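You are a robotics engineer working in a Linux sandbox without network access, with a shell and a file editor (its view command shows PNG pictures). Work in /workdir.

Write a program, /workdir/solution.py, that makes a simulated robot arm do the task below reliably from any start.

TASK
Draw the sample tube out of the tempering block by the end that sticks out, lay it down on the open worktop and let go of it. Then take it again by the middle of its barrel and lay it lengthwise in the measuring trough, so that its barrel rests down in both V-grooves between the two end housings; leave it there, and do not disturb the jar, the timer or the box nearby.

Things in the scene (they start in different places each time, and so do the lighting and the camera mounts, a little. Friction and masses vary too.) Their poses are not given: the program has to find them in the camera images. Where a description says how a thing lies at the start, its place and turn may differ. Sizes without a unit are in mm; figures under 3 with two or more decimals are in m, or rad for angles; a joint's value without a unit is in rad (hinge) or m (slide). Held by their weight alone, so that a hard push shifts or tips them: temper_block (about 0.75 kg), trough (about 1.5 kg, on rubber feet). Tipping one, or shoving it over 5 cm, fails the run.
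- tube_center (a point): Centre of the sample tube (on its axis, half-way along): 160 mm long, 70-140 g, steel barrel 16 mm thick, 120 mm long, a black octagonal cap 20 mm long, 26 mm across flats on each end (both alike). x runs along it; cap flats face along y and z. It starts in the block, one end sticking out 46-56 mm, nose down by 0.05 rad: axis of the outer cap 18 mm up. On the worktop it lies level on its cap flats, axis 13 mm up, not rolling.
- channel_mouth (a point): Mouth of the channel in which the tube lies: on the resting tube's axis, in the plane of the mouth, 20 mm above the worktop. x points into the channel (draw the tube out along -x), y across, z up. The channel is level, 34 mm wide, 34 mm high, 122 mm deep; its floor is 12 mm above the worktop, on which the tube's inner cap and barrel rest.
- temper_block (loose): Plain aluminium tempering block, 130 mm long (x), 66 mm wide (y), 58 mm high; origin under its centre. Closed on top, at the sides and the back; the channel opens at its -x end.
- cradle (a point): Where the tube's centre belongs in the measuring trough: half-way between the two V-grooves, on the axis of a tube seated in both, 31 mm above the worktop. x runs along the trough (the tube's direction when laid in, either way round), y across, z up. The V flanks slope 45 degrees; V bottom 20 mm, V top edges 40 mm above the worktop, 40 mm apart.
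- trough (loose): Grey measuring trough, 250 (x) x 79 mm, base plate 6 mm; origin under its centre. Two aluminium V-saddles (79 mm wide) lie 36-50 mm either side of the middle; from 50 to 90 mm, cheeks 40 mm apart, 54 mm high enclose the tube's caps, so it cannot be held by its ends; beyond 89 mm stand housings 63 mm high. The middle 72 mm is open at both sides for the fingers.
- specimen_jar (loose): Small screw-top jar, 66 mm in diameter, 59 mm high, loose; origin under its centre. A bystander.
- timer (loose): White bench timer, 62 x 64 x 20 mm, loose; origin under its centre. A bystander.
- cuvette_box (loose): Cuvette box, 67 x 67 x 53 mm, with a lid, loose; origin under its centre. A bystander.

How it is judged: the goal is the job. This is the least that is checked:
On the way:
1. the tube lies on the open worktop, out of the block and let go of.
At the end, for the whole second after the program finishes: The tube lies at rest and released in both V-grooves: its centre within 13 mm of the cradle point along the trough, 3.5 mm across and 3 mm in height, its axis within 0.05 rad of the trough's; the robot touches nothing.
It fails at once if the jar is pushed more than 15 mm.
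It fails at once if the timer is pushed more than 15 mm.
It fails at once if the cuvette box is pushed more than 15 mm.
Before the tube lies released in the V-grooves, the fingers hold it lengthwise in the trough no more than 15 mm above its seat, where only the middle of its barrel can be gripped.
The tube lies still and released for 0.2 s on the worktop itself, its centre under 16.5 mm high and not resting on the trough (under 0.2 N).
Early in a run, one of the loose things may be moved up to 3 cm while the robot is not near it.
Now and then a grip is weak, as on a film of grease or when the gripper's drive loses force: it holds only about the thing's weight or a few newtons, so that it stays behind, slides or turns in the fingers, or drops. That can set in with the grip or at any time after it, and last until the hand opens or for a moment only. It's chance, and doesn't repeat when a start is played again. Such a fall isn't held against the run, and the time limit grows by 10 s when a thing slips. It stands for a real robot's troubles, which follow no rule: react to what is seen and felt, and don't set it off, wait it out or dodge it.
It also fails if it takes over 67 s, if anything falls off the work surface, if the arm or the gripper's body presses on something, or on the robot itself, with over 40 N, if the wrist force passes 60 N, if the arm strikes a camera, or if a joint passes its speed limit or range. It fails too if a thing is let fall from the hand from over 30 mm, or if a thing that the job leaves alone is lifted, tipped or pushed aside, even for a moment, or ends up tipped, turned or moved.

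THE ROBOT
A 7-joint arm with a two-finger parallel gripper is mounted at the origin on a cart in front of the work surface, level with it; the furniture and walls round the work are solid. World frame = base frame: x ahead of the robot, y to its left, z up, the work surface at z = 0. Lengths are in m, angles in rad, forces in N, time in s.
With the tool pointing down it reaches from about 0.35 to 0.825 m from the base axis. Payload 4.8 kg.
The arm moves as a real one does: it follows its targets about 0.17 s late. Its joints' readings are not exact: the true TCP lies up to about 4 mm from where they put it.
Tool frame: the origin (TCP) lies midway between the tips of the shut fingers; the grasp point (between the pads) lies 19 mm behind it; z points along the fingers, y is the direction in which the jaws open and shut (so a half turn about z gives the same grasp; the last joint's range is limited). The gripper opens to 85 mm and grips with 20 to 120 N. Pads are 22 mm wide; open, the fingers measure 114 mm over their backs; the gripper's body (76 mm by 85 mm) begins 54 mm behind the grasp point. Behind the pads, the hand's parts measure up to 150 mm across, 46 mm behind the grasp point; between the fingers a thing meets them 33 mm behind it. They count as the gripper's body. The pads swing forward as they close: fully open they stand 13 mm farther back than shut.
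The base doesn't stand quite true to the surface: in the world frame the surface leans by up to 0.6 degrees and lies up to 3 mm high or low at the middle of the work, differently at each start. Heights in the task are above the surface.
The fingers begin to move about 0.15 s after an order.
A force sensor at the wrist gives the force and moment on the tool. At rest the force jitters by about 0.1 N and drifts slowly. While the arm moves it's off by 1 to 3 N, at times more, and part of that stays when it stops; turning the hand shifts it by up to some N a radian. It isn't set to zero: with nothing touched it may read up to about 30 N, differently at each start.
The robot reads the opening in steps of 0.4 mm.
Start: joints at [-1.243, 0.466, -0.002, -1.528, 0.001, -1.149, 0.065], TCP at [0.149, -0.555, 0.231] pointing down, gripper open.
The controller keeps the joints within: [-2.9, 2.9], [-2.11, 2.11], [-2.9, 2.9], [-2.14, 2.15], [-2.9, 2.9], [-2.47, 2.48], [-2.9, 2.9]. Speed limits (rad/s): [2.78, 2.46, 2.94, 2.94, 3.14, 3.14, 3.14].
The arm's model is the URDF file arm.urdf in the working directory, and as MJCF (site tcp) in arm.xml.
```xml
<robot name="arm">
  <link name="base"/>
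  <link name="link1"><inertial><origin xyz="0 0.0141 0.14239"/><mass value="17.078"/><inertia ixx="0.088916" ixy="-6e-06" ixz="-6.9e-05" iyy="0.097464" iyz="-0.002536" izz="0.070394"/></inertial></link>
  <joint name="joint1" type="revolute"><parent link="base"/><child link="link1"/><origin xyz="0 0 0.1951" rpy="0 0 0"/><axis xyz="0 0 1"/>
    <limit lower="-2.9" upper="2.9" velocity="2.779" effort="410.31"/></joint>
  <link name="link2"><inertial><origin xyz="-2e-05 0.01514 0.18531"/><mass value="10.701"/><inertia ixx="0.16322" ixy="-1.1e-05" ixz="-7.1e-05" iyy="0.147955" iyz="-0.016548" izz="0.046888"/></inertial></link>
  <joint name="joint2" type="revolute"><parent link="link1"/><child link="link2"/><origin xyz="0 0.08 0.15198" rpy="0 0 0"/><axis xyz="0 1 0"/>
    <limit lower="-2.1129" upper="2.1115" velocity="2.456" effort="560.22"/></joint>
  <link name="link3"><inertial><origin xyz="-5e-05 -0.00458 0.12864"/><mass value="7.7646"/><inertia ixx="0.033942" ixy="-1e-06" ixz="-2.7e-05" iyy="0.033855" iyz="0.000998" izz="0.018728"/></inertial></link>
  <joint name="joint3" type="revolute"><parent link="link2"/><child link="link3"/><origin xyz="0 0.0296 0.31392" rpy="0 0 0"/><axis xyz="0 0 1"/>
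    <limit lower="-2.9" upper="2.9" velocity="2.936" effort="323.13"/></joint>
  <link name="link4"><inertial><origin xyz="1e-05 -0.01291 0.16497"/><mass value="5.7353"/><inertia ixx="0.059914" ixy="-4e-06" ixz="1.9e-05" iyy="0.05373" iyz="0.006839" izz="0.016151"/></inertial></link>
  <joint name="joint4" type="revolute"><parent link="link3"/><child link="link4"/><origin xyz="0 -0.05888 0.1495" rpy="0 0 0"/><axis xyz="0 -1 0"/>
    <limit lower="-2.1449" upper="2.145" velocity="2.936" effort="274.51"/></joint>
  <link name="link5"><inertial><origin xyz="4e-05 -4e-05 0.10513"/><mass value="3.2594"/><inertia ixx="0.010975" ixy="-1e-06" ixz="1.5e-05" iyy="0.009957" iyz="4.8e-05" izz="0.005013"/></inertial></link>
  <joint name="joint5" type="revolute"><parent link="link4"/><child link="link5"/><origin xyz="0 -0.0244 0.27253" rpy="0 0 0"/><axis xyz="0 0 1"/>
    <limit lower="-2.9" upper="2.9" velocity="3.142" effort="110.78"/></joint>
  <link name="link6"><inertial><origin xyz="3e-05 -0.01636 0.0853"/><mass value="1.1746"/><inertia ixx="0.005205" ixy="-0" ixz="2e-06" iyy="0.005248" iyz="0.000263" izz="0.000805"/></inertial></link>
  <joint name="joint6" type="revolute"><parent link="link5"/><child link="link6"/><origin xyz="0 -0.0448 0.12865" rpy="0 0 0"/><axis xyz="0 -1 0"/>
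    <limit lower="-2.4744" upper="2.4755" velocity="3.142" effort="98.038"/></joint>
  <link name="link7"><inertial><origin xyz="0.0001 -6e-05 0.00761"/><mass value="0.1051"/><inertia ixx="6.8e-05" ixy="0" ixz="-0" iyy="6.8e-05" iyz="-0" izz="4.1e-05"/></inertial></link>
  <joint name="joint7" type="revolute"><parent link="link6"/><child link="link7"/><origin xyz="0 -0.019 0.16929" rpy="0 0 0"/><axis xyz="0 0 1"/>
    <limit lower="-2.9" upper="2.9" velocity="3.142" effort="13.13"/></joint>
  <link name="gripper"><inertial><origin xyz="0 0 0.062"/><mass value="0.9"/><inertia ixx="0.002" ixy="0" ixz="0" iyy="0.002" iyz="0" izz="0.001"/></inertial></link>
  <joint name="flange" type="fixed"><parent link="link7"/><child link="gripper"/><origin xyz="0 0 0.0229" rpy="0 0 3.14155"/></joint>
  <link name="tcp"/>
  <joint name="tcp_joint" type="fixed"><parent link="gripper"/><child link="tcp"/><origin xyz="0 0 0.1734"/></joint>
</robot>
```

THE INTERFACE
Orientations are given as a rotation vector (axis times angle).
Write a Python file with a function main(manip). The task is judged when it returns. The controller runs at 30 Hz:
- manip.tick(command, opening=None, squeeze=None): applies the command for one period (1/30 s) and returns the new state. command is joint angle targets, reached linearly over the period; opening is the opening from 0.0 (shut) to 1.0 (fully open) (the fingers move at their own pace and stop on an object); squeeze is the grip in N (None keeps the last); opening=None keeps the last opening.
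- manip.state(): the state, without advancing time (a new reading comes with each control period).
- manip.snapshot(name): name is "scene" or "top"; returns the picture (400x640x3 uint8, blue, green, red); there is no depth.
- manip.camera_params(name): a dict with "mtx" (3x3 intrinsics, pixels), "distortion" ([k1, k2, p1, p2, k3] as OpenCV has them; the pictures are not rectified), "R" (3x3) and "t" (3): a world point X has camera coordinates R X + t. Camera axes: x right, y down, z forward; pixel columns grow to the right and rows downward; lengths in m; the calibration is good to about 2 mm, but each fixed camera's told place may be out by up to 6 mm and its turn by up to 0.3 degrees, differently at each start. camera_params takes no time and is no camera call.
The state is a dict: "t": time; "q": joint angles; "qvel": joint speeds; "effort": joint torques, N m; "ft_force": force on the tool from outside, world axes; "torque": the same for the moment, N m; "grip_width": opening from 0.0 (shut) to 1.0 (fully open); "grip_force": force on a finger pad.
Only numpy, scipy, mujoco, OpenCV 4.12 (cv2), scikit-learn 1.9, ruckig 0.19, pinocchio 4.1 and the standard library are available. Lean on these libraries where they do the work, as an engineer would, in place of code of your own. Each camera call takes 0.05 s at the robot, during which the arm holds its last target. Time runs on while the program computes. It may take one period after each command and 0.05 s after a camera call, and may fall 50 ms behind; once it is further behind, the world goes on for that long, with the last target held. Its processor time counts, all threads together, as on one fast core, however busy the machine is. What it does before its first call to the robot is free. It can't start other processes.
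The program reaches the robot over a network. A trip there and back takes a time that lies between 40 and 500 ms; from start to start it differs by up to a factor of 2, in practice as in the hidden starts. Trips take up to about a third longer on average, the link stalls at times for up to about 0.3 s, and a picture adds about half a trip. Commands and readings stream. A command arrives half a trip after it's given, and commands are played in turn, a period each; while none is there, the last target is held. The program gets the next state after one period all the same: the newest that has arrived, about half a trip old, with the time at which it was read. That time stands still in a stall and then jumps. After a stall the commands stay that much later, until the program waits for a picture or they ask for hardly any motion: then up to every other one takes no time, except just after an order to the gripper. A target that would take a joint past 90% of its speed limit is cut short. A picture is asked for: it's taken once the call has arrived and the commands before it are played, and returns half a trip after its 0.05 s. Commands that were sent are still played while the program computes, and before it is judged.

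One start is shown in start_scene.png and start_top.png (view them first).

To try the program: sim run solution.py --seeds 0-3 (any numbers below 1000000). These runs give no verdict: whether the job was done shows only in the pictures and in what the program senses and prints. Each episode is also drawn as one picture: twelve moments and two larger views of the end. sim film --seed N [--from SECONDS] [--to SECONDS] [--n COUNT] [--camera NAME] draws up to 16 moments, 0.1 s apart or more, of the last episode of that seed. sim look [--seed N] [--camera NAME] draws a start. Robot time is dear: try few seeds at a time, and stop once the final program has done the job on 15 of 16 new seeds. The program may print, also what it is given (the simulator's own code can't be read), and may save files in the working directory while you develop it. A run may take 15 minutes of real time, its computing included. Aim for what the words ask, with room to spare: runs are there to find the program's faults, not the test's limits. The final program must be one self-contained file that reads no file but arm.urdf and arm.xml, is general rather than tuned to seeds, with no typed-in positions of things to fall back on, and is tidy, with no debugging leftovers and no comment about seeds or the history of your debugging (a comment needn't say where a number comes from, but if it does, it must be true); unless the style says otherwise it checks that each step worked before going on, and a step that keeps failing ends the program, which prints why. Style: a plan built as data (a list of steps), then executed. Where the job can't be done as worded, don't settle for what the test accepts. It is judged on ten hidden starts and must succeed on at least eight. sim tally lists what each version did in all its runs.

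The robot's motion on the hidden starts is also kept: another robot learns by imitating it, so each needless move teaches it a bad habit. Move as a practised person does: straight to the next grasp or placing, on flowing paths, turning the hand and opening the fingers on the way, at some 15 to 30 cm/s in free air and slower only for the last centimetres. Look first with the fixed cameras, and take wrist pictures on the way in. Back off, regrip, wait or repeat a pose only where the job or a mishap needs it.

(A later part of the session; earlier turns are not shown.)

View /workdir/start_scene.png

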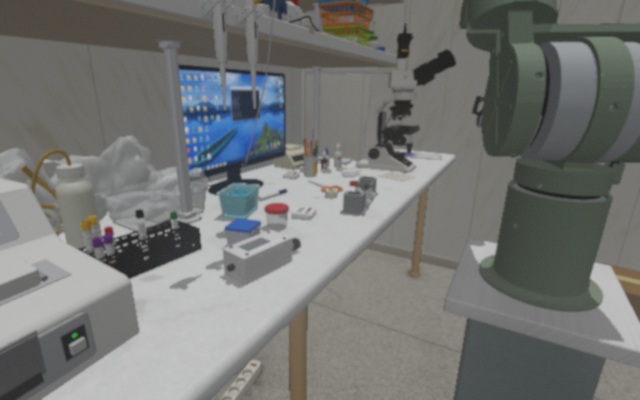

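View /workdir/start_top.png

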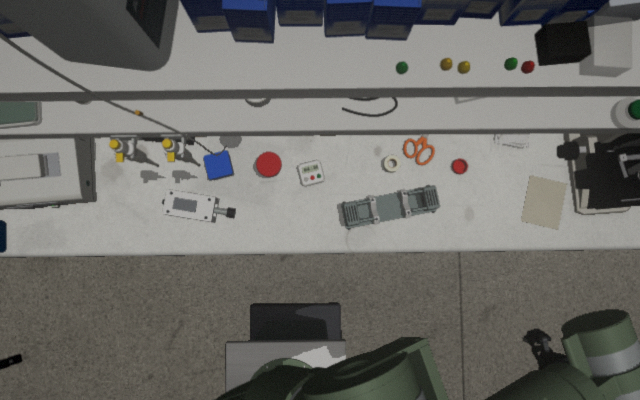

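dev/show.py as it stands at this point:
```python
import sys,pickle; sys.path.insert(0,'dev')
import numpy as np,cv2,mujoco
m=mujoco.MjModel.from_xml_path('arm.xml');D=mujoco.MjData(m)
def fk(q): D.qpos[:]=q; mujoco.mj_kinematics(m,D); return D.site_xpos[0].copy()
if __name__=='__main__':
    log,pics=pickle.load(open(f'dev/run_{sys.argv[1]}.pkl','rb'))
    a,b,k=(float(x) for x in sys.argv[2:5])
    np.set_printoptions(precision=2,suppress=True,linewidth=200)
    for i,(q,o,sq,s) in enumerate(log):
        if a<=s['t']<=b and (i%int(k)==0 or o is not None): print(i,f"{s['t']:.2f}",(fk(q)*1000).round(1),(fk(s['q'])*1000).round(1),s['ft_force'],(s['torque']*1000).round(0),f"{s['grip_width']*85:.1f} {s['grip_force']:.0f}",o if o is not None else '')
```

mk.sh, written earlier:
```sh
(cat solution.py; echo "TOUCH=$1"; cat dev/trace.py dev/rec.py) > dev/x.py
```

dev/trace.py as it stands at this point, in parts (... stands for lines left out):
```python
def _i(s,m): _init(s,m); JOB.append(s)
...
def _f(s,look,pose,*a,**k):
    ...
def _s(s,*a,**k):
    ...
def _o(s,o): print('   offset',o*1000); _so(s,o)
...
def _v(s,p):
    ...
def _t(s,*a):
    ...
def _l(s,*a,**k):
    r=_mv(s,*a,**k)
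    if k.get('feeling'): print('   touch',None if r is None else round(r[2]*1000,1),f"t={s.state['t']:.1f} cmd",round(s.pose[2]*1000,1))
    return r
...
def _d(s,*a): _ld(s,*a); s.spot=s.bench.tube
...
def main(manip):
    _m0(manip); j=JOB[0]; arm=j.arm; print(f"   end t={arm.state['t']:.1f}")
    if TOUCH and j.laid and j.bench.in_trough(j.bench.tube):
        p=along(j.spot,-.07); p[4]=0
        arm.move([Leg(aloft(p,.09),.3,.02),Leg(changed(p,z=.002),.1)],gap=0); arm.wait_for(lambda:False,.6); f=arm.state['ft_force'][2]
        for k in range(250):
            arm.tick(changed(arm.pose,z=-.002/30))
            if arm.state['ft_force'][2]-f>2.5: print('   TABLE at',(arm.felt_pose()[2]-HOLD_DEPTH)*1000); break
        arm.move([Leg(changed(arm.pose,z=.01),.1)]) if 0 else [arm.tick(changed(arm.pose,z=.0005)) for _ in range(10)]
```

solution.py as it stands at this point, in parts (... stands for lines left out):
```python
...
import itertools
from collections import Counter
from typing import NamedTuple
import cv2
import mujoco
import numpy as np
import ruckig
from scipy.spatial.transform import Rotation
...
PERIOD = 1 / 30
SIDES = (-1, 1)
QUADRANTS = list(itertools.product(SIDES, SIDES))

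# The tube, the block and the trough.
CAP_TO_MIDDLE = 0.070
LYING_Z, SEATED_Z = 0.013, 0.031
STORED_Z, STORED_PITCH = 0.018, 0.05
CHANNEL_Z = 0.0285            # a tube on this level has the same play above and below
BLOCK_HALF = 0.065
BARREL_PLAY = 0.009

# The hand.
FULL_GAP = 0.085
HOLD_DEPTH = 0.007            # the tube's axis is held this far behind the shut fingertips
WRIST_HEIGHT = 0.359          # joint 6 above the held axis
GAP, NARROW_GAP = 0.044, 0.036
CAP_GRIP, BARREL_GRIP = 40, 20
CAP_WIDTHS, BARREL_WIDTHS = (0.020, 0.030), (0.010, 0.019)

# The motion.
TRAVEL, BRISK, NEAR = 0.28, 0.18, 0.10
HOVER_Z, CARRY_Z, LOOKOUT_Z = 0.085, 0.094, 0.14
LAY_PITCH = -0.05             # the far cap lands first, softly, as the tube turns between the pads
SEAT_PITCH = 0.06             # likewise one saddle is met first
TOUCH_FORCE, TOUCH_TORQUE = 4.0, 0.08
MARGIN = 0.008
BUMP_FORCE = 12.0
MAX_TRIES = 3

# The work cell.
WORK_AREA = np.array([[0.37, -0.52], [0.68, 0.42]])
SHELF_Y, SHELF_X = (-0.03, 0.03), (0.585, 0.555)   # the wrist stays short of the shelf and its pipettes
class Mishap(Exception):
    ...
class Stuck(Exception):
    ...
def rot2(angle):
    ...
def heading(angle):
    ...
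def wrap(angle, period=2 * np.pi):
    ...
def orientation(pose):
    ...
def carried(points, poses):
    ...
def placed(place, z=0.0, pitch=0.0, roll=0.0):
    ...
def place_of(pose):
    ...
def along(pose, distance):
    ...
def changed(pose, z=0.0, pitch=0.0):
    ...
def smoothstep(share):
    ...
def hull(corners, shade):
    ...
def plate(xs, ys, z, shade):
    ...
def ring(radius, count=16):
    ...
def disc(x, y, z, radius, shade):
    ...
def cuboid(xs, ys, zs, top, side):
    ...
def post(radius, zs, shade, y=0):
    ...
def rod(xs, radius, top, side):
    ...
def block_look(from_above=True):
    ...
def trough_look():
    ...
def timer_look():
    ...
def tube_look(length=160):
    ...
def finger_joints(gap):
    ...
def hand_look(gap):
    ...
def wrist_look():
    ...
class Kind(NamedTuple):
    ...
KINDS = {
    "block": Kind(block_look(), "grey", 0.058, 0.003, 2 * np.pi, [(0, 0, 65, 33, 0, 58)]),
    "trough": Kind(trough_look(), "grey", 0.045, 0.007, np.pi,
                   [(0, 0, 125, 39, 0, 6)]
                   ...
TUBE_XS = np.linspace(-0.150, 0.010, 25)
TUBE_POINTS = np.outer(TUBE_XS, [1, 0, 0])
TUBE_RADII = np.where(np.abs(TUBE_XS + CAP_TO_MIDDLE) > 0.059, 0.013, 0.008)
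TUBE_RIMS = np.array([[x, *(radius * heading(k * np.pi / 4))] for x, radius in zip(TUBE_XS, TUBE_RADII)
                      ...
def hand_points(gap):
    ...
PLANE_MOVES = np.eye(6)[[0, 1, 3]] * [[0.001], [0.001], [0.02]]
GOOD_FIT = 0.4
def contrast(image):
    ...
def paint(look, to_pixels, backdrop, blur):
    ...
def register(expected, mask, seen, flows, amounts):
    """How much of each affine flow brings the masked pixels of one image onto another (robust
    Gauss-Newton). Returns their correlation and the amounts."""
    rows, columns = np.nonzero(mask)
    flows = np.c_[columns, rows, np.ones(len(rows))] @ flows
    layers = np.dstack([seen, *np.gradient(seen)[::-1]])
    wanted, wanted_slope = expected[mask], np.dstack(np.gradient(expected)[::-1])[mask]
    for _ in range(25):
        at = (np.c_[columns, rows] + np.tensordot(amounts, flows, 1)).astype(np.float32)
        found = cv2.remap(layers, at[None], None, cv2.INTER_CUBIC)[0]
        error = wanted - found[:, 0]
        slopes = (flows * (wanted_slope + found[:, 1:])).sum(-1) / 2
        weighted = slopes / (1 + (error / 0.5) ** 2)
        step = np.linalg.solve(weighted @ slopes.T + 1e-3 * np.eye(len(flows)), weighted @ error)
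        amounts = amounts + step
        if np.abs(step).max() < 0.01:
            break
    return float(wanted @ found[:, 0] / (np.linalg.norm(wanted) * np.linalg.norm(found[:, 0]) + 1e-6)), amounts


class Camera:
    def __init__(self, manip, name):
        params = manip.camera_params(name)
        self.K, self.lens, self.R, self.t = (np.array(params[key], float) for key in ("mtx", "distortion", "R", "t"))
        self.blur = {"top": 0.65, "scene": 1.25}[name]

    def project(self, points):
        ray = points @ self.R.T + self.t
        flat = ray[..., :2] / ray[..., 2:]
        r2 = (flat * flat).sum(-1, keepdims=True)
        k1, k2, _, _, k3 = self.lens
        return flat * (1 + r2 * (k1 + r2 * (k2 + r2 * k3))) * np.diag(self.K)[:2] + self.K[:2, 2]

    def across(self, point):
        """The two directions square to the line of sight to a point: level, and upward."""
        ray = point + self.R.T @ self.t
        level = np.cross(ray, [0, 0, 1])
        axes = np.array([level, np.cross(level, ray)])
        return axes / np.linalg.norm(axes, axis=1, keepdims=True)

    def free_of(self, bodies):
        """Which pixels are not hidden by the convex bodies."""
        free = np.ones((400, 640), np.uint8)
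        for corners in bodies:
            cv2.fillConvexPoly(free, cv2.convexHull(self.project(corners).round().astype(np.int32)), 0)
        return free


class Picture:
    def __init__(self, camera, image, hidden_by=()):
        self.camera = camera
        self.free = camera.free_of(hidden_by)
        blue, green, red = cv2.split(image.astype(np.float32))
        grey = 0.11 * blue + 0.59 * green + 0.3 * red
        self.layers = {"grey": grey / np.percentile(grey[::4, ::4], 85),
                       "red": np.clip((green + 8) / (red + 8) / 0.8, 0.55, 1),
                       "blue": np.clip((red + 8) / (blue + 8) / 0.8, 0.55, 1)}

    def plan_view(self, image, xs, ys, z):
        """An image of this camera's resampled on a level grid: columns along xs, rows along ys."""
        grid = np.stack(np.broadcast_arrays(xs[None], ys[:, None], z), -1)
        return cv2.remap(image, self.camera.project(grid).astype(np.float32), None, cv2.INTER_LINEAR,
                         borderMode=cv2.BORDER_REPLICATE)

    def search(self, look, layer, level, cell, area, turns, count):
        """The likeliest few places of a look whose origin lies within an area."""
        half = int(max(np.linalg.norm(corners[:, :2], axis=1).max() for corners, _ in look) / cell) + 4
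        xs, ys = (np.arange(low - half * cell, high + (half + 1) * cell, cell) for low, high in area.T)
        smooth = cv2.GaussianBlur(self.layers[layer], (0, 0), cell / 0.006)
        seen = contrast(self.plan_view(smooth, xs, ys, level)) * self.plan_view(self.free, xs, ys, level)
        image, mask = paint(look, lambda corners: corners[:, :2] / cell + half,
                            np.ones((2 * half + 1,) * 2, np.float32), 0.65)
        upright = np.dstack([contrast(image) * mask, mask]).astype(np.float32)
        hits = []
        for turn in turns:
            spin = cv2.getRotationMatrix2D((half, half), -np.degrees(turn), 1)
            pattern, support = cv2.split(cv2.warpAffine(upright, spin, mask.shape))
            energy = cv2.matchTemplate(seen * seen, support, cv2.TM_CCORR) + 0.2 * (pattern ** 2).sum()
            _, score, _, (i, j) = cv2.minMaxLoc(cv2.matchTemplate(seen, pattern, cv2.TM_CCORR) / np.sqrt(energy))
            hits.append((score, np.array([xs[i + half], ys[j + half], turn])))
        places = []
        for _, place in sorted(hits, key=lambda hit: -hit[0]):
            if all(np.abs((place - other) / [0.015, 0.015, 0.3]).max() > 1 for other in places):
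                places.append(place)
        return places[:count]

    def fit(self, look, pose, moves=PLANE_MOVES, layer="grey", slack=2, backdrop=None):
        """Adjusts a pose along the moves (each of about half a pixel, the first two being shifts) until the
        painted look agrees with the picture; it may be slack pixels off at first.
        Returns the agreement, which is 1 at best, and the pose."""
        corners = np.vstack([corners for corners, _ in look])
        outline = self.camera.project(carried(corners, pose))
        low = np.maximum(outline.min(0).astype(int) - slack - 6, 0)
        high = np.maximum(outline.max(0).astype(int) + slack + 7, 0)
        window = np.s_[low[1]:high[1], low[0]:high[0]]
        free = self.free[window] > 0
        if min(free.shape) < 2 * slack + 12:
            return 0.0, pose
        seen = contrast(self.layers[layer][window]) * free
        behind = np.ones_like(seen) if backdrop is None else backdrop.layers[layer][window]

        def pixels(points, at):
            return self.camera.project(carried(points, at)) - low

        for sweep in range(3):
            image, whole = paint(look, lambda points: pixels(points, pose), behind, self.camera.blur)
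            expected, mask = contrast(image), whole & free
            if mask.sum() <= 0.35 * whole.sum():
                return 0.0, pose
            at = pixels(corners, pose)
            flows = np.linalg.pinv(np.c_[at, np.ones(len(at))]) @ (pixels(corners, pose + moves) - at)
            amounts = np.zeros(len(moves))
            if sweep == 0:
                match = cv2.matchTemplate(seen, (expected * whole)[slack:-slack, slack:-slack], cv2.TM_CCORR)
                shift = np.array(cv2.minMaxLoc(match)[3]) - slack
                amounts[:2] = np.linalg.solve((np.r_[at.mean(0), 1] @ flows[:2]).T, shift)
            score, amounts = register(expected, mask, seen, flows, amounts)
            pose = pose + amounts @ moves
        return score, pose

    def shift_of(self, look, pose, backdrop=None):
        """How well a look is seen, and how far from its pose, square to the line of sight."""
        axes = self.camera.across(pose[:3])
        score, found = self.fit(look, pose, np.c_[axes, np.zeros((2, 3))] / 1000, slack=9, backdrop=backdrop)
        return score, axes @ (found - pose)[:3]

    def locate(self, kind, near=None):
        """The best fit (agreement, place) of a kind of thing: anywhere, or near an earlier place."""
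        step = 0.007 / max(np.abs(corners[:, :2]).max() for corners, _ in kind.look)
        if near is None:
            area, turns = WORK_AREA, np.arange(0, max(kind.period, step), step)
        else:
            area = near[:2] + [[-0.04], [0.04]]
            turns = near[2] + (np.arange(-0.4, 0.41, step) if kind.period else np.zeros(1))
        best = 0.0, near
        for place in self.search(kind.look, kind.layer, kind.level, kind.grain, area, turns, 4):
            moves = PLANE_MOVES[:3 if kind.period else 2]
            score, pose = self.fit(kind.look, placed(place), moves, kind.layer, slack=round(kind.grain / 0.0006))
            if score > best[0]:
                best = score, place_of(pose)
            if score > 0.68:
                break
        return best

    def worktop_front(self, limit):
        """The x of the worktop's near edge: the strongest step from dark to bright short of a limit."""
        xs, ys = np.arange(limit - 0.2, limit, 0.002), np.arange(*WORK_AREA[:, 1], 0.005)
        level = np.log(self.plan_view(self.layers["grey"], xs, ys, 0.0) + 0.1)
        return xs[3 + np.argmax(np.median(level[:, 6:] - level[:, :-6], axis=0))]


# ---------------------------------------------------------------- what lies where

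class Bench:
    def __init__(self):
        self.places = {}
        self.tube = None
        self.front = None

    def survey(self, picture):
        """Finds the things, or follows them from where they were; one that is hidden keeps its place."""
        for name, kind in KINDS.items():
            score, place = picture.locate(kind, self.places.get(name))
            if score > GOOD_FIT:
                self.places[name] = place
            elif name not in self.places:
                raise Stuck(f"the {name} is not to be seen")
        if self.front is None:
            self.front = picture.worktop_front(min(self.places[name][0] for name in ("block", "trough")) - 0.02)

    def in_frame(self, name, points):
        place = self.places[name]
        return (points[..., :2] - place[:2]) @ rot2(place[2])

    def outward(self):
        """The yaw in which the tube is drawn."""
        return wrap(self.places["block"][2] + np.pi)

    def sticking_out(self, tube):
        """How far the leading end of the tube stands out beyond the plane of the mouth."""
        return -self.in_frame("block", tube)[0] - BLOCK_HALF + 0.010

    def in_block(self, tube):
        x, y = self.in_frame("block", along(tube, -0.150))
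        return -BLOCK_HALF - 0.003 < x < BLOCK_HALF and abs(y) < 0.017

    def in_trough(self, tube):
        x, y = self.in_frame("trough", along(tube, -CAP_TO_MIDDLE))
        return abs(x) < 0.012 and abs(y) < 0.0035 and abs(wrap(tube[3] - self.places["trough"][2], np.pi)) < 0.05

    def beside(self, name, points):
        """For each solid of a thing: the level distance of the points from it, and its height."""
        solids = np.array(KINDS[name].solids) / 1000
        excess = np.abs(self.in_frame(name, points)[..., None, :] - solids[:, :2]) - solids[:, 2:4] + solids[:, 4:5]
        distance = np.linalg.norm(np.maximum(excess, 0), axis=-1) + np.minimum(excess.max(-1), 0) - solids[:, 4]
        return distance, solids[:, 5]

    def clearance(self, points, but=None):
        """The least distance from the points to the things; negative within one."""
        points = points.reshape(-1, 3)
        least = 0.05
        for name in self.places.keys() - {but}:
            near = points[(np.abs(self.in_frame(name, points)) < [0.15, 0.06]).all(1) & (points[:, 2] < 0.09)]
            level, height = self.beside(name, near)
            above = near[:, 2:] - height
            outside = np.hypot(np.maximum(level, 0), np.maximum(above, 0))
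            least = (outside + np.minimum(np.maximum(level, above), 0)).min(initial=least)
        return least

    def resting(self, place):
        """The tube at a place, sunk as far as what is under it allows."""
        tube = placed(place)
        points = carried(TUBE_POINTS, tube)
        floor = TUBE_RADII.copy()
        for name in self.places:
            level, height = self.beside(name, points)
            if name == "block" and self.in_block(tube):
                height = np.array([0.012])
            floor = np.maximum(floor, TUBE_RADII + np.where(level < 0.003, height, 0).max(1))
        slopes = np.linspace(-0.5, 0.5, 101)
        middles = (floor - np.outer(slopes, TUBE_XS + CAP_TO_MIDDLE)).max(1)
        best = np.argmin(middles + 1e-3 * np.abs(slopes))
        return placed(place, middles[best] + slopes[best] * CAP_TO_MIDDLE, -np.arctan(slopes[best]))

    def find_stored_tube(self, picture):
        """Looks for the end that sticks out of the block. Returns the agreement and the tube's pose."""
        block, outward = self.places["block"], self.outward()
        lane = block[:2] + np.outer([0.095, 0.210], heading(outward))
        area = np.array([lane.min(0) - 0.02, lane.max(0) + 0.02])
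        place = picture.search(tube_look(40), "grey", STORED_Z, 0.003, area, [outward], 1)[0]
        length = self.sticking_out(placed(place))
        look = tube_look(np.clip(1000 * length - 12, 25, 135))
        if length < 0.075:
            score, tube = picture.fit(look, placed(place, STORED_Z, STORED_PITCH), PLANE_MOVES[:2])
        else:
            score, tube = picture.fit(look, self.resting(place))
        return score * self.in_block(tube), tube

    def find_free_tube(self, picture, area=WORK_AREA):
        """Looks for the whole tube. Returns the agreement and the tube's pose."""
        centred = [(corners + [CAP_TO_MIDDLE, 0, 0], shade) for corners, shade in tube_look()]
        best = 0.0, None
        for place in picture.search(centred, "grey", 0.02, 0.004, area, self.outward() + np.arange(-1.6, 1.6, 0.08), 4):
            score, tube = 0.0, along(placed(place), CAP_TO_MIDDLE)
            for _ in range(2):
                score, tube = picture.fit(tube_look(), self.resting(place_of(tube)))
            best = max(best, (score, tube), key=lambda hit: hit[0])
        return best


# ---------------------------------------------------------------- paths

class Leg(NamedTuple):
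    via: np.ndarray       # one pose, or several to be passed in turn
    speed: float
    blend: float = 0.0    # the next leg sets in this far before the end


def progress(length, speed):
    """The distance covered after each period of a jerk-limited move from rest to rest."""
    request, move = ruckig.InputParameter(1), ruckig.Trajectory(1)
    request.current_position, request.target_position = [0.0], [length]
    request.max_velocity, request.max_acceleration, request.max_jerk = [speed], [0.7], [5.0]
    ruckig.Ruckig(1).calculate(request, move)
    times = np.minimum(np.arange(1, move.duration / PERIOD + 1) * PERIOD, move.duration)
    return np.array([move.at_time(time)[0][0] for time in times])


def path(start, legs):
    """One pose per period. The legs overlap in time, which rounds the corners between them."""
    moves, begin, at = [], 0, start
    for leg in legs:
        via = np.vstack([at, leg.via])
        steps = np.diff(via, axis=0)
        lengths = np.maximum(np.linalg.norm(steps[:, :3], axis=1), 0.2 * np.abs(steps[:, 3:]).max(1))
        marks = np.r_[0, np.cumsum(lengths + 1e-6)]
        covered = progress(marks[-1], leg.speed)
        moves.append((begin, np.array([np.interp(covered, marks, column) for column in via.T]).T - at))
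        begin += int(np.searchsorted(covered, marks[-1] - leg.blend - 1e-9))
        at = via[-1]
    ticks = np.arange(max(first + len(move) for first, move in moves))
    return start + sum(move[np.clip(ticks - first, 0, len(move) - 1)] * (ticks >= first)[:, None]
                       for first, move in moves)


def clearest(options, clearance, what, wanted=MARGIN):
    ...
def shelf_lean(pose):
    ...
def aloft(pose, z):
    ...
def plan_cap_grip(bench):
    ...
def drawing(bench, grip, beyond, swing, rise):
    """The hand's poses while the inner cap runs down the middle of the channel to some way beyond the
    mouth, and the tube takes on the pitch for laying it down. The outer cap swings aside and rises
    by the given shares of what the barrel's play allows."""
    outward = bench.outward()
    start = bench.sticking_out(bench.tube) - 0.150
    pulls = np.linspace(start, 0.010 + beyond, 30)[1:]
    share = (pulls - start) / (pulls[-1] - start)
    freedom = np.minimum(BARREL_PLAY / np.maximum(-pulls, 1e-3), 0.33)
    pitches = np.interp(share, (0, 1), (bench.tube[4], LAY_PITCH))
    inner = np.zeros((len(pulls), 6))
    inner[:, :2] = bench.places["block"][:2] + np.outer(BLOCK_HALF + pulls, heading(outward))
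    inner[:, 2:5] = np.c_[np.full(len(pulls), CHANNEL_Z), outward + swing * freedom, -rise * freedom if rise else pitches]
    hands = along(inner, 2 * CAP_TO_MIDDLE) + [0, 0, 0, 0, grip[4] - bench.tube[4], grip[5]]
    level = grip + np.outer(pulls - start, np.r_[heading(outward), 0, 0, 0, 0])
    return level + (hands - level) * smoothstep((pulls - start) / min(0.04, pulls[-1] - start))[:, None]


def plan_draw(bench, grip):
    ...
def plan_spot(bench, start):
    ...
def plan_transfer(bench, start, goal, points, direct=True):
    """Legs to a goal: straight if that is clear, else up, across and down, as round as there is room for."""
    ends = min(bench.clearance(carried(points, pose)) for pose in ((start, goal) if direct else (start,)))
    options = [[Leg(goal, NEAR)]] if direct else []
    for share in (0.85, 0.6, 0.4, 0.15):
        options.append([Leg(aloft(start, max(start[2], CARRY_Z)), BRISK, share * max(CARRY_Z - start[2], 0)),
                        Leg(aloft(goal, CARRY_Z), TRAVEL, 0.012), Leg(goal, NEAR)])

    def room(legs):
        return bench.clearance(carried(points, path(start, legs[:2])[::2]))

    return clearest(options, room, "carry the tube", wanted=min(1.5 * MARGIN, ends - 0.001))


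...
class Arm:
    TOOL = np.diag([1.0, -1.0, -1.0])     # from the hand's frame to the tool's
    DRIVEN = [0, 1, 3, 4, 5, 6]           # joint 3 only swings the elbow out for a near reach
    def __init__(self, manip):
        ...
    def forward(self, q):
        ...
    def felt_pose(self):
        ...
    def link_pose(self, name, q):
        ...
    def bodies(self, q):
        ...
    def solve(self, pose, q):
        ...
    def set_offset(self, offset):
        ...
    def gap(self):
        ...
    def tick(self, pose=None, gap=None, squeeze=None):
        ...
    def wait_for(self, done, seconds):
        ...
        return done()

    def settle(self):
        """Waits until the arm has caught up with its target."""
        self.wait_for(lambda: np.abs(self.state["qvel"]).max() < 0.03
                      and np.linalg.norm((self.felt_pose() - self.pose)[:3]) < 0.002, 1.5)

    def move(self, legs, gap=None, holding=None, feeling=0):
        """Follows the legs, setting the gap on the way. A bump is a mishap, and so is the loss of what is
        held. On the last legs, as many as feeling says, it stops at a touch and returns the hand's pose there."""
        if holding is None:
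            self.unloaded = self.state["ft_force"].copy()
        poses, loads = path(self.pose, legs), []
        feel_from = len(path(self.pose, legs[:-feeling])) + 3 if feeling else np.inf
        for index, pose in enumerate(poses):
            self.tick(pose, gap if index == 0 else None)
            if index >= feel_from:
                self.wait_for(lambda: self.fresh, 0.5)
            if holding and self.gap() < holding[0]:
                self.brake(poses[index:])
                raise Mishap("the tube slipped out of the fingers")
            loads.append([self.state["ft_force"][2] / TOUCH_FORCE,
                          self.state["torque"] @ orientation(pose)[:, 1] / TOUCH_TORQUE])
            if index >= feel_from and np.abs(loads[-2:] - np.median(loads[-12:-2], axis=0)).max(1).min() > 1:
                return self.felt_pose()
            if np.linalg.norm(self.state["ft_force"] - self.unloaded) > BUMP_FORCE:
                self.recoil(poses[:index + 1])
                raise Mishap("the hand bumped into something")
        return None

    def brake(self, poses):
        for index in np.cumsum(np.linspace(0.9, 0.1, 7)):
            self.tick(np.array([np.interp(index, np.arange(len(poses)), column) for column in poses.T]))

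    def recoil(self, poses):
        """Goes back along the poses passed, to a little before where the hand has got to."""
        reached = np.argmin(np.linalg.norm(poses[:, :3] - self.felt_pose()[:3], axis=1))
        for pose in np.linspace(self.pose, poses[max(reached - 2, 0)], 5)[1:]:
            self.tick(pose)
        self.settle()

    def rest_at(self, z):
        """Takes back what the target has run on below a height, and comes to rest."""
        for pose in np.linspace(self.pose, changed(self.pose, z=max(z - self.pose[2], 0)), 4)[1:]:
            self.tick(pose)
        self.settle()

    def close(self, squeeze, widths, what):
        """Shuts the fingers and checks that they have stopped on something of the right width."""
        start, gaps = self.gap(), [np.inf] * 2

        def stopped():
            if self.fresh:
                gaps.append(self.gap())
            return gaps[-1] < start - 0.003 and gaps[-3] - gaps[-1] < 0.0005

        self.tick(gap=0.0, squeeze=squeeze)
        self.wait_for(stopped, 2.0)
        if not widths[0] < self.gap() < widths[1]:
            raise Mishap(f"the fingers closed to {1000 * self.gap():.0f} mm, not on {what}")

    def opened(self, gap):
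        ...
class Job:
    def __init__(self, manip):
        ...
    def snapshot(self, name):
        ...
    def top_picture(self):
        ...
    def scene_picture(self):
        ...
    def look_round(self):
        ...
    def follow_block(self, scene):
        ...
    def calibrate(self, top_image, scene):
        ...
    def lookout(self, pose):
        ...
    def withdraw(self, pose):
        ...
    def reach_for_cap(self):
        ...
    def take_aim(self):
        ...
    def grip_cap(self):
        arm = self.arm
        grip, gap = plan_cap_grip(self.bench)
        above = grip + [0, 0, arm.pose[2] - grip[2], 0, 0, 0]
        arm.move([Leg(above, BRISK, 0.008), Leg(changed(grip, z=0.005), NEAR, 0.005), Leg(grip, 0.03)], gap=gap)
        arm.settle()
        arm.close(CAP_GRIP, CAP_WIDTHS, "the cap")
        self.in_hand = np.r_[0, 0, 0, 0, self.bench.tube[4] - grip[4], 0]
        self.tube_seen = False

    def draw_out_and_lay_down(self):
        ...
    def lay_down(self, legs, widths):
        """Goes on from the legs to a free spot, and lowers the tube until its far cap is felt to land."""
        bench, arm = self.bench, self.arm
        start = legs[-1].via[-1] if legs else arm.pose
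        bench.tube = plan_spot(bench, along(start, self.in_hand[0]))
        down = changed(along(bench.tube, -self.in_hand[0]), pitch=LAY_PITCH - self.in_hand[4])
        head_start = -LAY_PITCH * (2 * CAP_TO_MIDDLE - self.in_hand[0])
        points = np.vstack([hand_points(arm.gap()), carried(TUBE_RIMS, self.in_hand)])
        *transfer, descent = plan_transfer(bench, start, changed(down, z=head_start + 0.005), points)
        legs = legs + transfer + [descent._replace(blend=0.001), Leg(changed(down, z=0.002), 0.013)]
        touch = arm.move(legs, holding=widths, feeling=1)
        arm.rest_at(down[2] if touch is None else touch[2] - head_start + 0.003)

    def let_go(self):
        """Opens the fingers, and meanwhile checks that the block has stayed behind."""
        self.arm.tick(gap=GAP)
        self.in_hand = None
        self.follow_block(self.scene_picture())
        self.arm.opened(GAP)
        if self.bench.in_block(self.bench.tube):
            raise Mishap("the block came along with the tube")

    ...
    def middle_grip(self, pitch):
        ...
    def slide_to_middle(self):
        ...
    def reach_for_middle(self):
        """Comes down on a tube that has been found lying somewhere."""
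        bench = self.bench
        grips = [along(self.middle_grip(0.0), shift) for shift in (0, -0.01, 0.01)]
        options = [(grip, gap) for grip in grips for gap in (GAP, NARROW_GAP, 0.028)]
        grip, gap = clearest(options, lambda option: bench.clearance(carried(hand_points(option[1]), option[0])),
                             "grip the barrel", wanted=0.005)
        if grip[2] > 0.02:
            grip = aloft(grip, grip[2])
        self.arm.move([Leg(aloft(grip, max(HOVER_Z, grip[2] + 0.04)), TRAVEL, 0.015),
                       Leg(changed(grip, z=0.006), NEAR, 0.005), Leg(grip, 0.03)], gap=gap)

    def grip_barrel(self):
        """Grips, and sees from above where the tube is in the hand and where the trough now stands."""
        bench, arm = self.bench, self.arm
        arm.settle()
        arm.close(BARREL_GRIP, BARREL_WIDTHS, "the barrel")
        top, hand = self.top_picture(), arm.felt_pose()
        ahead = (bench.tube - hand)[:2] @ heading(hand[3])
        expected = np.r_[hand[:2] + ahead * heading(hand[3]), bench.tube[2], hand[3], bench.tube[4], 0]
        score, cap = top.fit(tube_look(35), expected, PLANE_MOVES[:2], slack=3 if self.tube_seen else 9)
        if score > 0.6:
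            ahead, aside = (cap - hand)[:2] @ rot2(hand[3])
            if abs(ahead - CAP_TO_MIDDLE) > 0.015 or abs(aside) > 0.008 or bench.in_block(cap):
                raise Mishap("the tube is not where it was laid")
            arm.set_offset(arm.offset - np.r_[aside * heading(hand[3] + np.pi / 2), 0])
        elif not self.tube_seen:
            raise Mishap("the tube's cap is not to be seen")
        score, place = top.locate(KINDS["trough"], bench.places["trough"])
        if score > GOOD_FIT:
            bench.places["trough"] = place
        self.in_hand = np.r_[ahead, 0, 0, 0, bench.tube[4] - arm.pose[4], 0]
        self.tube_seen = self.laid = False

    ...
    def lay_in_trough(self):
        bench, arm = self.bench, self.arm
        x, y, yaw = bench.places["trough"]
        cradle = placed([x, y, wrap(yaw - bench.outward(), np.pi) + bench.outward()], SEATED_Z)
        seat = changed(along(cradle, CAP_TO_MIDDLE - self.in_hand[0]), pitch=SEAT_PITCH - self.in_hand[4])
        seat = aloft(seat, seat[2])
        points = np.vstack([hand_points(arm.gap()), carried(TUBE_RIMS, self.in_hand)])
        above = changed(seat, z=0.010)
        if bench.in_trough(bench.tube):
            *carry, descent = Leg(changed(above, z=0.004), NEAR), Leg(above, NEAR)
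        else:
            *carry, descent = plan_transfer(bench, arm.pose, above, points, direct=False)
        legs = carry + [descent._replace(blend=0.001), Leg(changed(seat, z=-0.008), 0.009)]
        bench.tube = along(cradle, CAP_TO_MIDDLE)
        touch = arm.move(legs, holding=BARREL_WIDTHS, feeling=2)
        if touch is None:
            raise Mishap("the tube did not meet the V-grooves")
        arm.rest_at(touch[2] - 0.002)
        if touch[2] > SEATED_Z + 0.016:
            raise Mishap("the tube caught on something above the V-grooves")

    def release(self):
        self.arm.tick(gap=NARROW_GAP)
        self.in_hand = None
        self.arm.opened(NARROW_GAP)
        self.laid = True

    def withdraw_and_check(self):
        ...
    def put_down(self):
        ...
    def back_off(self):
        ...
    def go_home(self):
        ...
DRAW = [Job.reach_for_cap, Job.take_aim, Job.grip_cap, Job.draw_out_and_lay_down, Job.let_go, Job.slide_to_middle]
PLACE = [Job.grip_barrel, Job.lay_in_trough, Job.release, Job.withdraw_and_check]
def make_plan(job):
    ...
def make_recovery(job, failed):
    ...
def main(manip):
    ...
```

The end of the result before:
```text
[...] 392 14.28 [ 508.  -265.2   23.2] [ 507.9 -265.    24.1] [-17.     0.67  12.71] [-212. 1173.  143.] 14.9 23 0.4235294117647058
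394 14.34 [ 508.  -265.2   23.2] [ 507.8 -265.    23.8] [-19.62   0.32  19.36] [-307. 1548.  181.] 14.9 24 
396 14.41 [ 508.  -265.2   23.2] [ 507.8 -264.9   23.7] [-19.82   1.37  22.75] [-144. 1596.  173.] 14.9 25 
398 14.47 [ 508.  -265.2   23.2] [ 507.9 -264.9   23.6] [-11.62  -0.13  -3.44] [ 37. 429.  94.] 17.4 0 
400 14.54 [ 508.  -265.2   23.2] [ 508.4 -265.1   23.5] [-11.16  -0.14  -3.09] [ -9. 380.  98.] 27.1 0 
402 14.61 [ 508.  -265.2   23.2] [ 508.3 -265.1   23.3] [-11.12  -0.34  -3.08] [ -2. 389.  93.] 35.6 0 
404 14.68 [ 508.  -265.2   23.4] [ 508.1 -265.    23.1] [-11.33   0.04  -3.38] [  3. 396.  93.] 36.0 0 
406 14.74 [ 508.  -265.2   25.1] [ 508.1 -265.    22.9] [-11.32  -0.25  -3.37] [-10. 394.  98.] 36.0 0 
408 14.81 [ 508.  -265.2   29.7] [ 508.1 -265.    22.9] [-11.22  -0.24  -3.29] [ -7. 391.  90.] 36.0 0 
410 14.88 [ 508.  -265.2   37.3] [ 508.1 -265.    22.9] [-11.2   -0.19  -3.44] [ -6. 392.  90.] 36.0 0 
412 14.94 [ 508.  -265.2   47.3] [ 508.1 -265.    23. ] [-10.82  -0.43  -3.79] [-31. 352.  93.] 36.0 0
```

```bash
cd /workdir; python dev/show.py 3 5.4 7.2 2; python dev/show.py 4 5.2 7.4 2
```

```text
134 5.42 [465.8  45.2   5.4] [465.3  45.7   6.7] [ 4.37 -0.21  0.11] [-13. -60.  35.] 44.2 0 
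136 5.49 [465.8  45.2   5.4] [465.5  45.9   5.7] [ 4.57 -0.35 -0.18] [ -5. -50.  36.] 44.2 0 
138 5.56 [465.8  45.2   5.4] [465.9  46.    5.6] [ 4.83 -0.33  0.04] [ -9. -67.  32.] 44.2 0 0.0
140 5.62 [465.8  45.2   5.4] [466.1  46.    5.6] [ 4.55 -0.14  0.19] [  0. -59.  39.] 44.2 0 
142 5.69 [465.8  45.2   5.4] [466.2  45.7   5.6] [ 4.33 -0.15  0.33] [-12. -64.  36.] 44.2 0 
144 5.76 [465.8  45.2   5.4] [466.2  45.3   5.7] [ 4.57 -0.26  0.32] [ -8. -60.  38.] 44.2 0 
146 5.83 [465.8  45.2   5.4] [466.1  45.3   5.6] [ 4.64 -0.27 -0.04] [-10. -55.  36.] 35.6 0 
148 5.89 [465.8  45.2   5.4] [466.   45.4   5.6] [6.22 0.24 0.29] [  25. -260.   93.] 26.0 4 
150 5.96 [465.8  45.2   5.4] [466.   45.4   5.6] [ 4.25 -0.48  1.63] [ 9. -8. 58.] 24.9 42 
152 6.03 [465.8  45.2   5.4] [466.   45.4   5.6] [ 4.21 -0.55  1.65] [ -9. -23.  45.] 24.9 42 
154 6.09 [465.8  44.4   5.4] [466.   45.4   5.6] [ 3.7  -0.32  0.73] [-1. 13. 21.] 24.9 41 
156 6.16 [465.9  41.4   5.5] [466.   45.4   5.6] [ 4.73 -0.28  0.62] [   3. -105.   24.] 25.2 18 
158 6.22 [466.1  36.    6.1] [466.   45.4   5.6] [ 4.6  -0.2   0.29] [ -8. -96.  27.] 25.6 7 
160 6.29 [466.3  29.5   7.3] [466.   45.4   5.6] [ 4.6  -0.13  0.28] [ -24. -113.   24.] 25.6 6 
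162 6.36 [466.4  23.    9. ] [466.   44.8   5.6] [ 4.46  1.17 -0.27] [ 81. -53.  31.] 25.6 6 
164 6.42 [466.6  16.6  10.9] [465.9  41.8   5.5] [ 4.96  0.45 -0.96] [ 72. -72.  36.] 25.6 6 
166 6.49 [466.8  10.1  12.6] [465.   36.8   5.1] [ 4.3   0.02 -0.4 ] [ 46. -59.  35.] 25.6 6 
168 6.56 [467.    3.5  13.7] [464.7  30.1   5.3] [ 4.08  0.44 -0.62] [ 43. -37.  39.] 25.6 6 
170 6.62 [467.2  -3.2  14.5] [465.6  22.1   6.7] [ 4.78  0.92 -0.  ] [ -1. -47.  48.] 24.5 44 
172 6.69 [467.5  -9.9  15.2] [466.6  14.7   8.9] [ 4.63  0.93 -1.91] [-108.  -72.   32.] 24.5 44 
174 6.76 [467.7 -16.5  16. ] [467.    8.   11.4] [ 5.15  0.91 -0.99] [-78. -56.  32.] 24.5 44 
176 6.83 [467.9 -23.2  16.7] [467.8   1.4  13.7] [ 4.29 -0.13 -1.66] [-62. -59.  26.] 24.5 44 
178 6.89 [468.2 -29.8  17.5] [468.4  -5.2  15.4] [ 4.38 -0.45 -2.32] [-52.  -6.  76.] 24.5 44 
180 6.96 [468.4 -36.5  18.3] [468.6 -12.   16.4] [ 4.6   0.64 -1.07] [-52. -32.  65.] 24.5 44 
182 7.03 [468.6 -43.1  19. ] [468.5 -19.7  16.9] [ 4.89 -0.92 -1.52] [-50. -60.  35.] 24.5 44 
184 7.09 [468.8 -49.8  19.8] [468.3 -25.7  17.2] [ 5.54  0.13 -0.97] [-45. -59.  38.] 24.5 44 
186 7.16 [469.1 -56.4  20.6] [468.1 -32.5  17.5] [ 4.28 -0.58 -1.98] [-37. -52.  44.] 24.5 44 
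130 5.23 [439.6  14.5  11.4] [439.2  13.3  13.7] [-10.68   0.05  -4.2 ] [-37. 325. 116.] 44.2 0 
132 5.30 [439.6  14.5  11.4] [439.4  13.8  12.2] [-11.13   0.39  -3.4 ] [-30. 311. 121.] 44.2 0 
134 5.37 [439.6  14.5  11.4] [439.7  14.2  11.7] [-11.51   0.38  -3.48] [-25. 323. 118.] 44.2 0 
135 5.40 [439.6  14.5  11.4] [439.8  14.3  11.7] [-11.13   0.24  -3.31] [-23. 312. 114.] 44.2 0 0.0
136 5.43 [439.6  14.5  11.4] [439.9  14.4  11.7] [-11.26   0.41  -3.36] [-24. 319. 114.] 44.2 0 
138 5.50 [439.6  14.5  11.4] [440.   14.5  11.6] [-11.05   0.22  -3.26] [-30. 322. 115.] 44.2 0 
140 5.57 [439.6  14.5  11.4] [439.9  14.5  11.6] [-11.02   0.29  -3.09] [-30. 321. 114.] 44.2 0 
142 5.63 [439.6  14.5  11.4] [439.9  14.5  11.6] [-10.99   0.27  -3.35] [-33. 318. 113.] 40.5 0 
144 5.70 [439.6  14.5  11.4] [439.8  14.5  11.6] [-11.03   0.17  -3.25] [-31. 323. 112.] 30.8 0 
146 5.77 [439.6  14.5  11.4] [439.8  14.5  11.6] [-11.11   0.16  -1.45] [  3. 320. 121.] 24.9 42 
148 5.83 [439.6  14.5  11.4] [439.8  14.5  11.6] [-11.26   0.3   -1.67] [ 33. 348. 122.] 24.9 42 
150 5.90 [439.6  14.3  11.4] [439.8  14.5  11.6] [-11.26   0.21  -1.66] [ 15. 350. 119.] 24.9 42 
152 5.97 [439.3  12.6  11.4] [439.8  14.5  11.6] [-11.27   0.19  -1.77] [ 10. 351. 123.] 24.9 42 
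154 6.03 [438.5   8.3  11.7] [439.8  14.5  11.6] [-11.18   0.19  -1.66] [  4. 348. 125.] 24.9 42 
156 6.10 [437.5   2.2  12.5] [439.8  14.5  11.6] [-10.82   0.28  -1.71] [-15. 251. 102.] 24.9 42 
158 6.17 [436.4  -4.2  14. ] [439.7  14.3  11.6] [-10.8    0.56  -2.39] [ 41. 259. 101.] 24.9 42 
160 6.23 [435.4 -10.6  15.8] [439.   12.8  11.6] [-10.83   1.17  -2.67] [109. 279. 107.] 24.9 42 
162 6.30 [434.3 -17.   17.6] [437.5   8.5  11.4] [-11.52   0.65  -3.  ] [131. 296. 115.] 24.9 42 
164 6.37 [433.2 -23.5  19. ] [435.7   2.7  11.3] [-11.53   0.77  -3.23] [159. 289. 112.] 24.9 42 
166 6.43 [432.1 -30.   19.8] [434.6  -4.1  12. ] [-12.3    0.68  -4.51] [155. 314. 113.] 24.9 42 
168 6.50 [430.9 -36.6  20.5] [434.7 -11.8  13.8] [-11.52   1.23  -4.4 ] [ 24. 318. 107.] 24.9 42 
170 6.57 [429.8 -43.1  21.3] [434.4 -18.7  16.1] [-10.54   0.82  -4.56] [-85. 330. 103.] 24.9 42 
172 6.63 [428.7 -49.7  22. ] [433.5 -25.1  18.4] [-10.99   0.38  -4.42] [-69. 344. 108.] 24.9 42 
174 6.70 [427.5 -56.3  22.7] [432.9 -31.7  20.3] [-10.81   0.03  -4.47] [-63. 329. 101.] 24.9 42 
176 6.77 [426.4 -62.8  23.5] [431.9 -38.4  21.5] [-11.17   0.55  -5.23] [-58. 329.  97.] 24.9 42 
178 6.83 [425.2 -69.4  24.2] [430.5 -45.1  22.2] [-10.49   0.72  -4.6 ] [-51. 336. 103.] 24.9 42 
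180 6.90 [424.1 -76.   24.9] [428.9 -51.8  22.5] [-10.34   0.99  -4.17] [-53. 331.  94.] 24.9 42 
182 6.97 [423.  -82.5  25.7] [427.3 -58.4  22.8] [-9.72  0.2  -3.98] [-49. 335.  96.] 24.9 42 
184 7.03 [421.8 -89.1  26.4] [425.9 -65.   23.2] [-10.76   0.27  -4.38] [-40. 329.  96.] 24.9 42 
186 7.10 [420.7 -95.6  27.1] [424.5 -71.6  23.9] [-11.57   0.06  -4.93] [-31. 334. 102.] 24.9 42 
188 7.17 [ 419.6 -102.1   27.8] [423.4 -78.2  24.7] [-11.16  -0.05  -4.5 ] [-27. 327.  94.] 24.9 42 
190 7.23 [ 418.6 -107.6   28.5] [422.3 -84.7  25.6] [-11.47  -0.36  -4.24] [-15. 329.  88.] 24.9 42 
192 7.30 [ 418.1 -110.6   28.6] [421.2 -91.3  26.6] [-9.76  0.06 -3.59] [-22. 323.  93.] 24.9 42 
194 7.37 [ 417.9 -111.5   27. ] [420.  -97.7  27.5] [-10.92  -0.14  -4.44] [-25. 325.  86.] 24.9 42
```

```bash
cd /workdir; cat >> dev/ed.py <<'E'
def SEC(a,b,new):
    global s
    i=s.index(a); j=s.index(b,i); s=s[:i]+new+s[j:]
E
python - <<'E'
exec(open('dev/ed.py').read())
R("CAP_GRIP, BARREL_GRIP = 40, 20","FIRM_GRIP, LIGHT_GRIP = 40, 20")
R("CAP_GRIP","FIRM_GRIP"); R("BARREL_GRIP","LIGHT_GRIP")
R("LAY_PITCH = -0.05 ","LAY_PITCH = -0.06 "); R("TOUCH_FORCE, TOUCH_TORQUE = 4.0, 0.08","TOUCH_FORCE, TOUCH_TORQUE = 2.5, 0.07")
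R("TRAVEL, BRISK, NEAR = 0.28, 0.18, 0.10","TRAVEL, BRISK, NEAR, CREEP = 0.28, 0.18, 0.10, 0.012")
R("CHANNEL_Z = 0.0285 ","CHANNEL_Z = 0.029  ")
R("np.interp(share, (0, 1), (bench","np.interp(share, (0.25, 1), (bench")
R('''    blend: float = 0.0    # the next leg sets in this far before the end

''','''    blend: float = 0.0    # the next leg sets in this far before the end
    accel: float = 0.7


def descent(goal, speed=0.07, blend=0.0):
    """A leg that brakes gently: the shoulder overshoots and then sticks if it is stopped short."""
    return Leg(goal, speed, blend, accel=0.2)

''')
R("def progress(length, speed):","def progress(length, speed, accel):"); R("[speed], [0.7], [5.0]","[speed], [accel], [7 * accel]"); R("leg.speed)","leg.speed, leg.accel)")
R("[[Leg(goal, NEAR)]] if direct","[[descent(goal)]] if direct"); R("TRAVEL, 0.012), Leg(goal, NEAR)])","TRAVEL, 0.015), descent(goal)])")
R("Leg(changed(grip, z=0.005), NEAR, 0.005), Leg(grip, 0.03)], gap=gap)","descent(grip, NEAR)], gap=gap)")
R('''TRAVEL, 0.015),
                       Leg(changed(grip, z=0.006), NEAR, 0.005), Leg(grip, 0.03)], gap=gap)''','''TRAVEL, 0.02), descent(grip, NEAR)],
                      gap=gap)''')
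SEC('    def move(self','    def brake(','''    def move(self, legs, gap=None, holding=None, feeling=0):
        """Follows the legs, setting the gap on the way. A bump is a mishap, and so is the loss of what is
        held. On the last legs, as many as feeling says, the grip is light, so that the tube gives way rather
        than presses, and the hand stops at the first touch. Returns whether there was one."""
        if holding is None:
            self.unloaded = self.state["ft_force"].copy()
        poses, loads = path(self.pose, legs), []
        feel_from = len(path(self.pose, legs[:-feeling])) if feeling else np.inf
        for index, pose in enumerate(poses):
            self.tick(pose, gap if index == 0 else None, LIGHT_GRIP if index == feel_from - 5 else None)
            if holding and self.gap() < holding[0]:
                self.brake(poses[index:])
                raise Mishap("the tube slipped out of the fingers")
            loads.append([self.state["ft_force"] / TOUCH_FORCE, self.state["torque"] / TOUCH_TORQUE])
            if index >= feel_from and self.touching(loads):
                self.hold_here()
                return True
            if np.linalg.norm(self.state["ft_force"] - self.unloaded) > BUMP_FORCE:
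                self.recoil(poses[:index + 1])
                raise Mishap("the hand bumped into something")
            if index >= feel_from:
                self.wait_for(lambda: self.fresh, 0.5)
        return False

    def touching(self, loads):
        """Whether the load has jumped; the sensor is noisier while the arm moves fast."""
        jumps = np.linalg.norm(loads[-2:] - np.median(loads[-14:-4], axis=0), axis=2).max(1)
        noise = 1 + np.abs(self.state["qvel"]).max() / 0.15
        return jumps.min() > noise or jumps[-1] > 2 * noise

    def hold_here(self):
        """Takes back what the target has run on below the hand."""
        self.tick(changed(self.pose, z=max(self.felt_pose()[2] - self.pose[2], 0)))

''')
SEC('    def rest_at(','    def close(','')
SEC('        *transfer, descent = plan_transfer','    def let_go','''        *transfer, last = plan_transfer(bench, start, changed(down, z=head_start + 0.004), points)
        legs = legs + transfer + [last._replace(blend=0.001), descent(changed(down, z=0.003), CREEP)]
        arm.move(legs, holding=widths, feeling=1)

''')
SEC('        if bench.in_trough(bench.tube):\n            *carry','    def release','''        if bench.in_trough(bench.tube):
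            *carry, last = Leg(changed(above, z=0.004), NEAR), descent(above)
        else:
            *carry, last = plan_transfer(bench, arm.pose, above, points, direct=False)
        legs = carry + [last._replace(blend=0.001), descent(changed(seat, z=-0.008), CREEP)]
        bench.tube = along(cradle, CAP_TO_MIDDLE)
        if not arm.move(legs, holding=BARREL_WIDTHS, feeling=2):
            raise Mishap("the tube did not meet the V-grooves")
        if arm.pose[2] > SEATED_Z + 0.014:
            raise Mishap("the tube caught on something above the V-grooves")

''')
W()
t=open('dev/trace.py').read()
t=t.replace("None if r is None else round(r[2]*1000,1)","r").replace("    if TOUCH and","""    if TOUCH>1:
        j.bench.tube=j.bench.resting(place_of(j.bench.tube)); j.bench.tube[2]=.033; j.reach_for_middle(); arm.settle(); arm.close(20,BARREL_WIDTHS,''); f=arm.unloaded[2]; F=[]
        for k in range(110):
            arm.tick(changed(arm.pose,z=-.0015/30)); F.append(arm.state['ft_force'][2]-f)
            if F[-1]>42: break
        print('   PRESS',np.array(F[::6]),arm.state['grip_force']); arm.tick(gap=.036); arm.opened(.036); arm.move([Leg(aloft(arm.pose,.09),.15)])
    if TOUCH and""")
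t=t.replace("    if TOUCH>1:","""    G=[(l[3]['t'],l[3]['grip_force'],l[3]['grip_width']) for l in manip.log]; W=[g for k,g in enumerate(G[:-3]) if .1<g[2]<.34 and all(x[1]<15 and abs(x[2]-g[2])<.03 for x in G[k:k+3])]
    if W: print(f'   WEAK {W[0][0]:.1f}-{W[-1][0]:.1f}')
    if TOUCH>1:""")
open('dev/trace.py','w').write(t)
E
sh dev/mk.sh 2; sim run dev/x.py --seeds 0-2
```

```text
seed 0: ran (32.23 s, 0.41 s of it while the program computed)
  peaks (forces smoothed over 0.04 s; joint_speed as a share of its limit): {'wrist_N': 47.04, 'joint_speed': 0.35}
  printed:
       shift 0.72 [10.   2.4]
       fit calibrate 0.68 [5.5 2.7 0.  0. ]
       shift 0.77 [4.  0.3]
       offset [-5.4 -2.8  2.5]
       fit follow_block 0.65 [ 0.3 -0.   0.   0. ]
       fit follow_block 0.64 [-0.2 -0.1  0.  -6.4]
       moved trough [  2.8 -17.1   0.4]
       touch True t=8.7 cmd 20.1
       fit follow_block 0.74 [ 0.1 -0.3  0.   0. ]
       fit follow_block 0.73 [ -0.3  -0.1   0.  -13.4]
       fit grip_barrel 0.87 [-0.4 -2.5  0.   0. ]
       offset [-5.5 -2.8  2.5]
       touch True t=14.5 cmd 31.9
       free tube 0.70 [  448.6  -383.3    31.  -1873.3     0.      0. ] [-1.3  1.1]
    The tube lies in the V-grooves.
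       end t=16.7
       PRESS [ 0.1  0.1  0.1  2.2 13.5 17.  19.  21.5 24.1 28.2 32.1 34.7 35.9 38.1] 27.888792157173157
       TABLE at -0.18711623563199847
    saved 5
seed 1: stopped at 36.36 s: the program stopped with an error, or used up its computing time (36.36 s, 0.68 s of it while the program computed)
  peaks (forces smoothed over 0.04 s; joint_speed as a share of its limit): {'wrist_N': 22.91, 'joint_speed': 0.4}
  printed:
    Traceback (most recent call last):
      File "/workdir/dev/x.py", line 1200, in main
        try: _main(r)
             ~~~~~^^^
      File "/workdir/dev/x.py", line 1175, in main
        j.bench.tube=j.bench.resting(place_of(j.bench.tube)); j.bench.tube[2]=.033; j.reach_for_middle(); arm.settle(); arm.close(20,BARREL_WIDTHS,''); f=arm.unloaded[2]; F=[]
                                                                                                                        ~~~~~~~~~^^^^^^^^^^^^^^^^^^^^^
      File "/workdir/dev/x.py", line 820, in close
        raise Mishap(f"the fingers closed to {1000 * self.gap():.0f} mm, not on {what}")
    program.Mishap: the fingers closed to 0 mm, not on 
       shift 0.69 [-0.1  0.5]
       fit calibrate 0.60 [-3.2  7.   0.   0. ]
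       shift 0.82 [-3.2 -3.3]
       offset [ 2.8 -7.3  0.2]
       fit follow_block 0.54 [ 0.6 -0.4  0.   0. ]
       fit follow_block 0.57 [ 0.9  0.4  0.  35. ]
       moved trough [ 23.  -10.1   1. ]
       touch True t=9.1 cmd 18.9
       fit follow_block 0.59 [-0.3 -0.1  0.   0. ]
       fit follow_block 0.59 [ 0.6  0.2  0.  16.9]
       fit grip_barrel 0.91 [ 0.5 -1.1  0.   0. ]
       offset [ 2.4 -7.4  0.2]
    lay_in_trough: the tube slipped out of the fingers
       shift 0.69 [0.1 0.4]
       fit follow_block 0.53 [ 0.4 -0.3  0.   0. ]
       fit follow_block 0.55 [ 0.9  0.4  0.  29.4]
    draw_out_and_lay_down: the hand bumped into something
       shift 0.69 [0.2 0.5]
       fit follow_block 0.53 [ 0.4 -0.2  0.   0. ]
       fit follow_block 0.55 [ 0.8  0.3  0.  27.4]
    draw_out_and_lay_down: the hand bumped into something
       shift 0.69 [0.1 0.4]
       fit follow_block 0.53 [ 0.4 -0.2  0.   0. ]
       fit follow_block 0.55 [ 0.9  0.4  0.  29.6]
    draw_out_and_lay_down: the hand bumped into something
    Giving up: draw_out_and_lay_down has failed 3 times.
       end t=33.8
       WEAK 11.2-11.6
    saved 7
seed 2: ran (33.2 s, 0.53 s of it while the program computed)
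  peaks (forces smoothed over 0.04 s; joint_speed as a share of its limit): {'wrist_N': 48.03, 'joint_speed': 0.33}
  printed:
       shift 0.59 [ 5.2 -7.1]
       fit calibrate 0.65 [5.4 3.4 0.  0. ]
       shift 0.73 [-2.5 -5.7]
       offset [-5.8 -3.6 -1.2]
       fit follow_block 0.51 [0.  0.1 0.  0. ]
       fit follow_block 0.52 [ -0.6  -0.3   0.  -23.7]
       moved trough [14.6 10.2  1.5]
       touch True t=8.8 cmd 19.6
       fit follow_block 0.57 [-0.1 -0.2  0.   0. ]
       fit follow_block 0.59 [ -0.4  -0.3   0.  -25.4]
       fit grip_barrel 0.93 [ 0.8 -1.8  0.   0. ]
       offset [-6.9 -3.4 -1.2]
       touch True t=14.4 cmd 31.9
       free tube 0.59 [  472.   -372.2    31.  -1775.8     0.      0. ] [-6.4  0.3]
    The tube lies in the V-grooves.
       end t=16.7
       PRESS [ 0.5  2.9  3.1 12.  14.8 17.6 20.4 25.1 29.1 32.5 37.4 12.9 20.3 20.3 20.4 30.7 33.  38.8 41.6] 28.040983378887177
       TABLE at 0.2562099760943003
    saved 6
seed 0 drawn, picture: /workdir/pics/film_9_0.png
seed 1 drawn, picture: /workdir/pics/film_9_1.png
seed 2 drawn, picture: /workdir/pics/film_9_2.png
3 run
```

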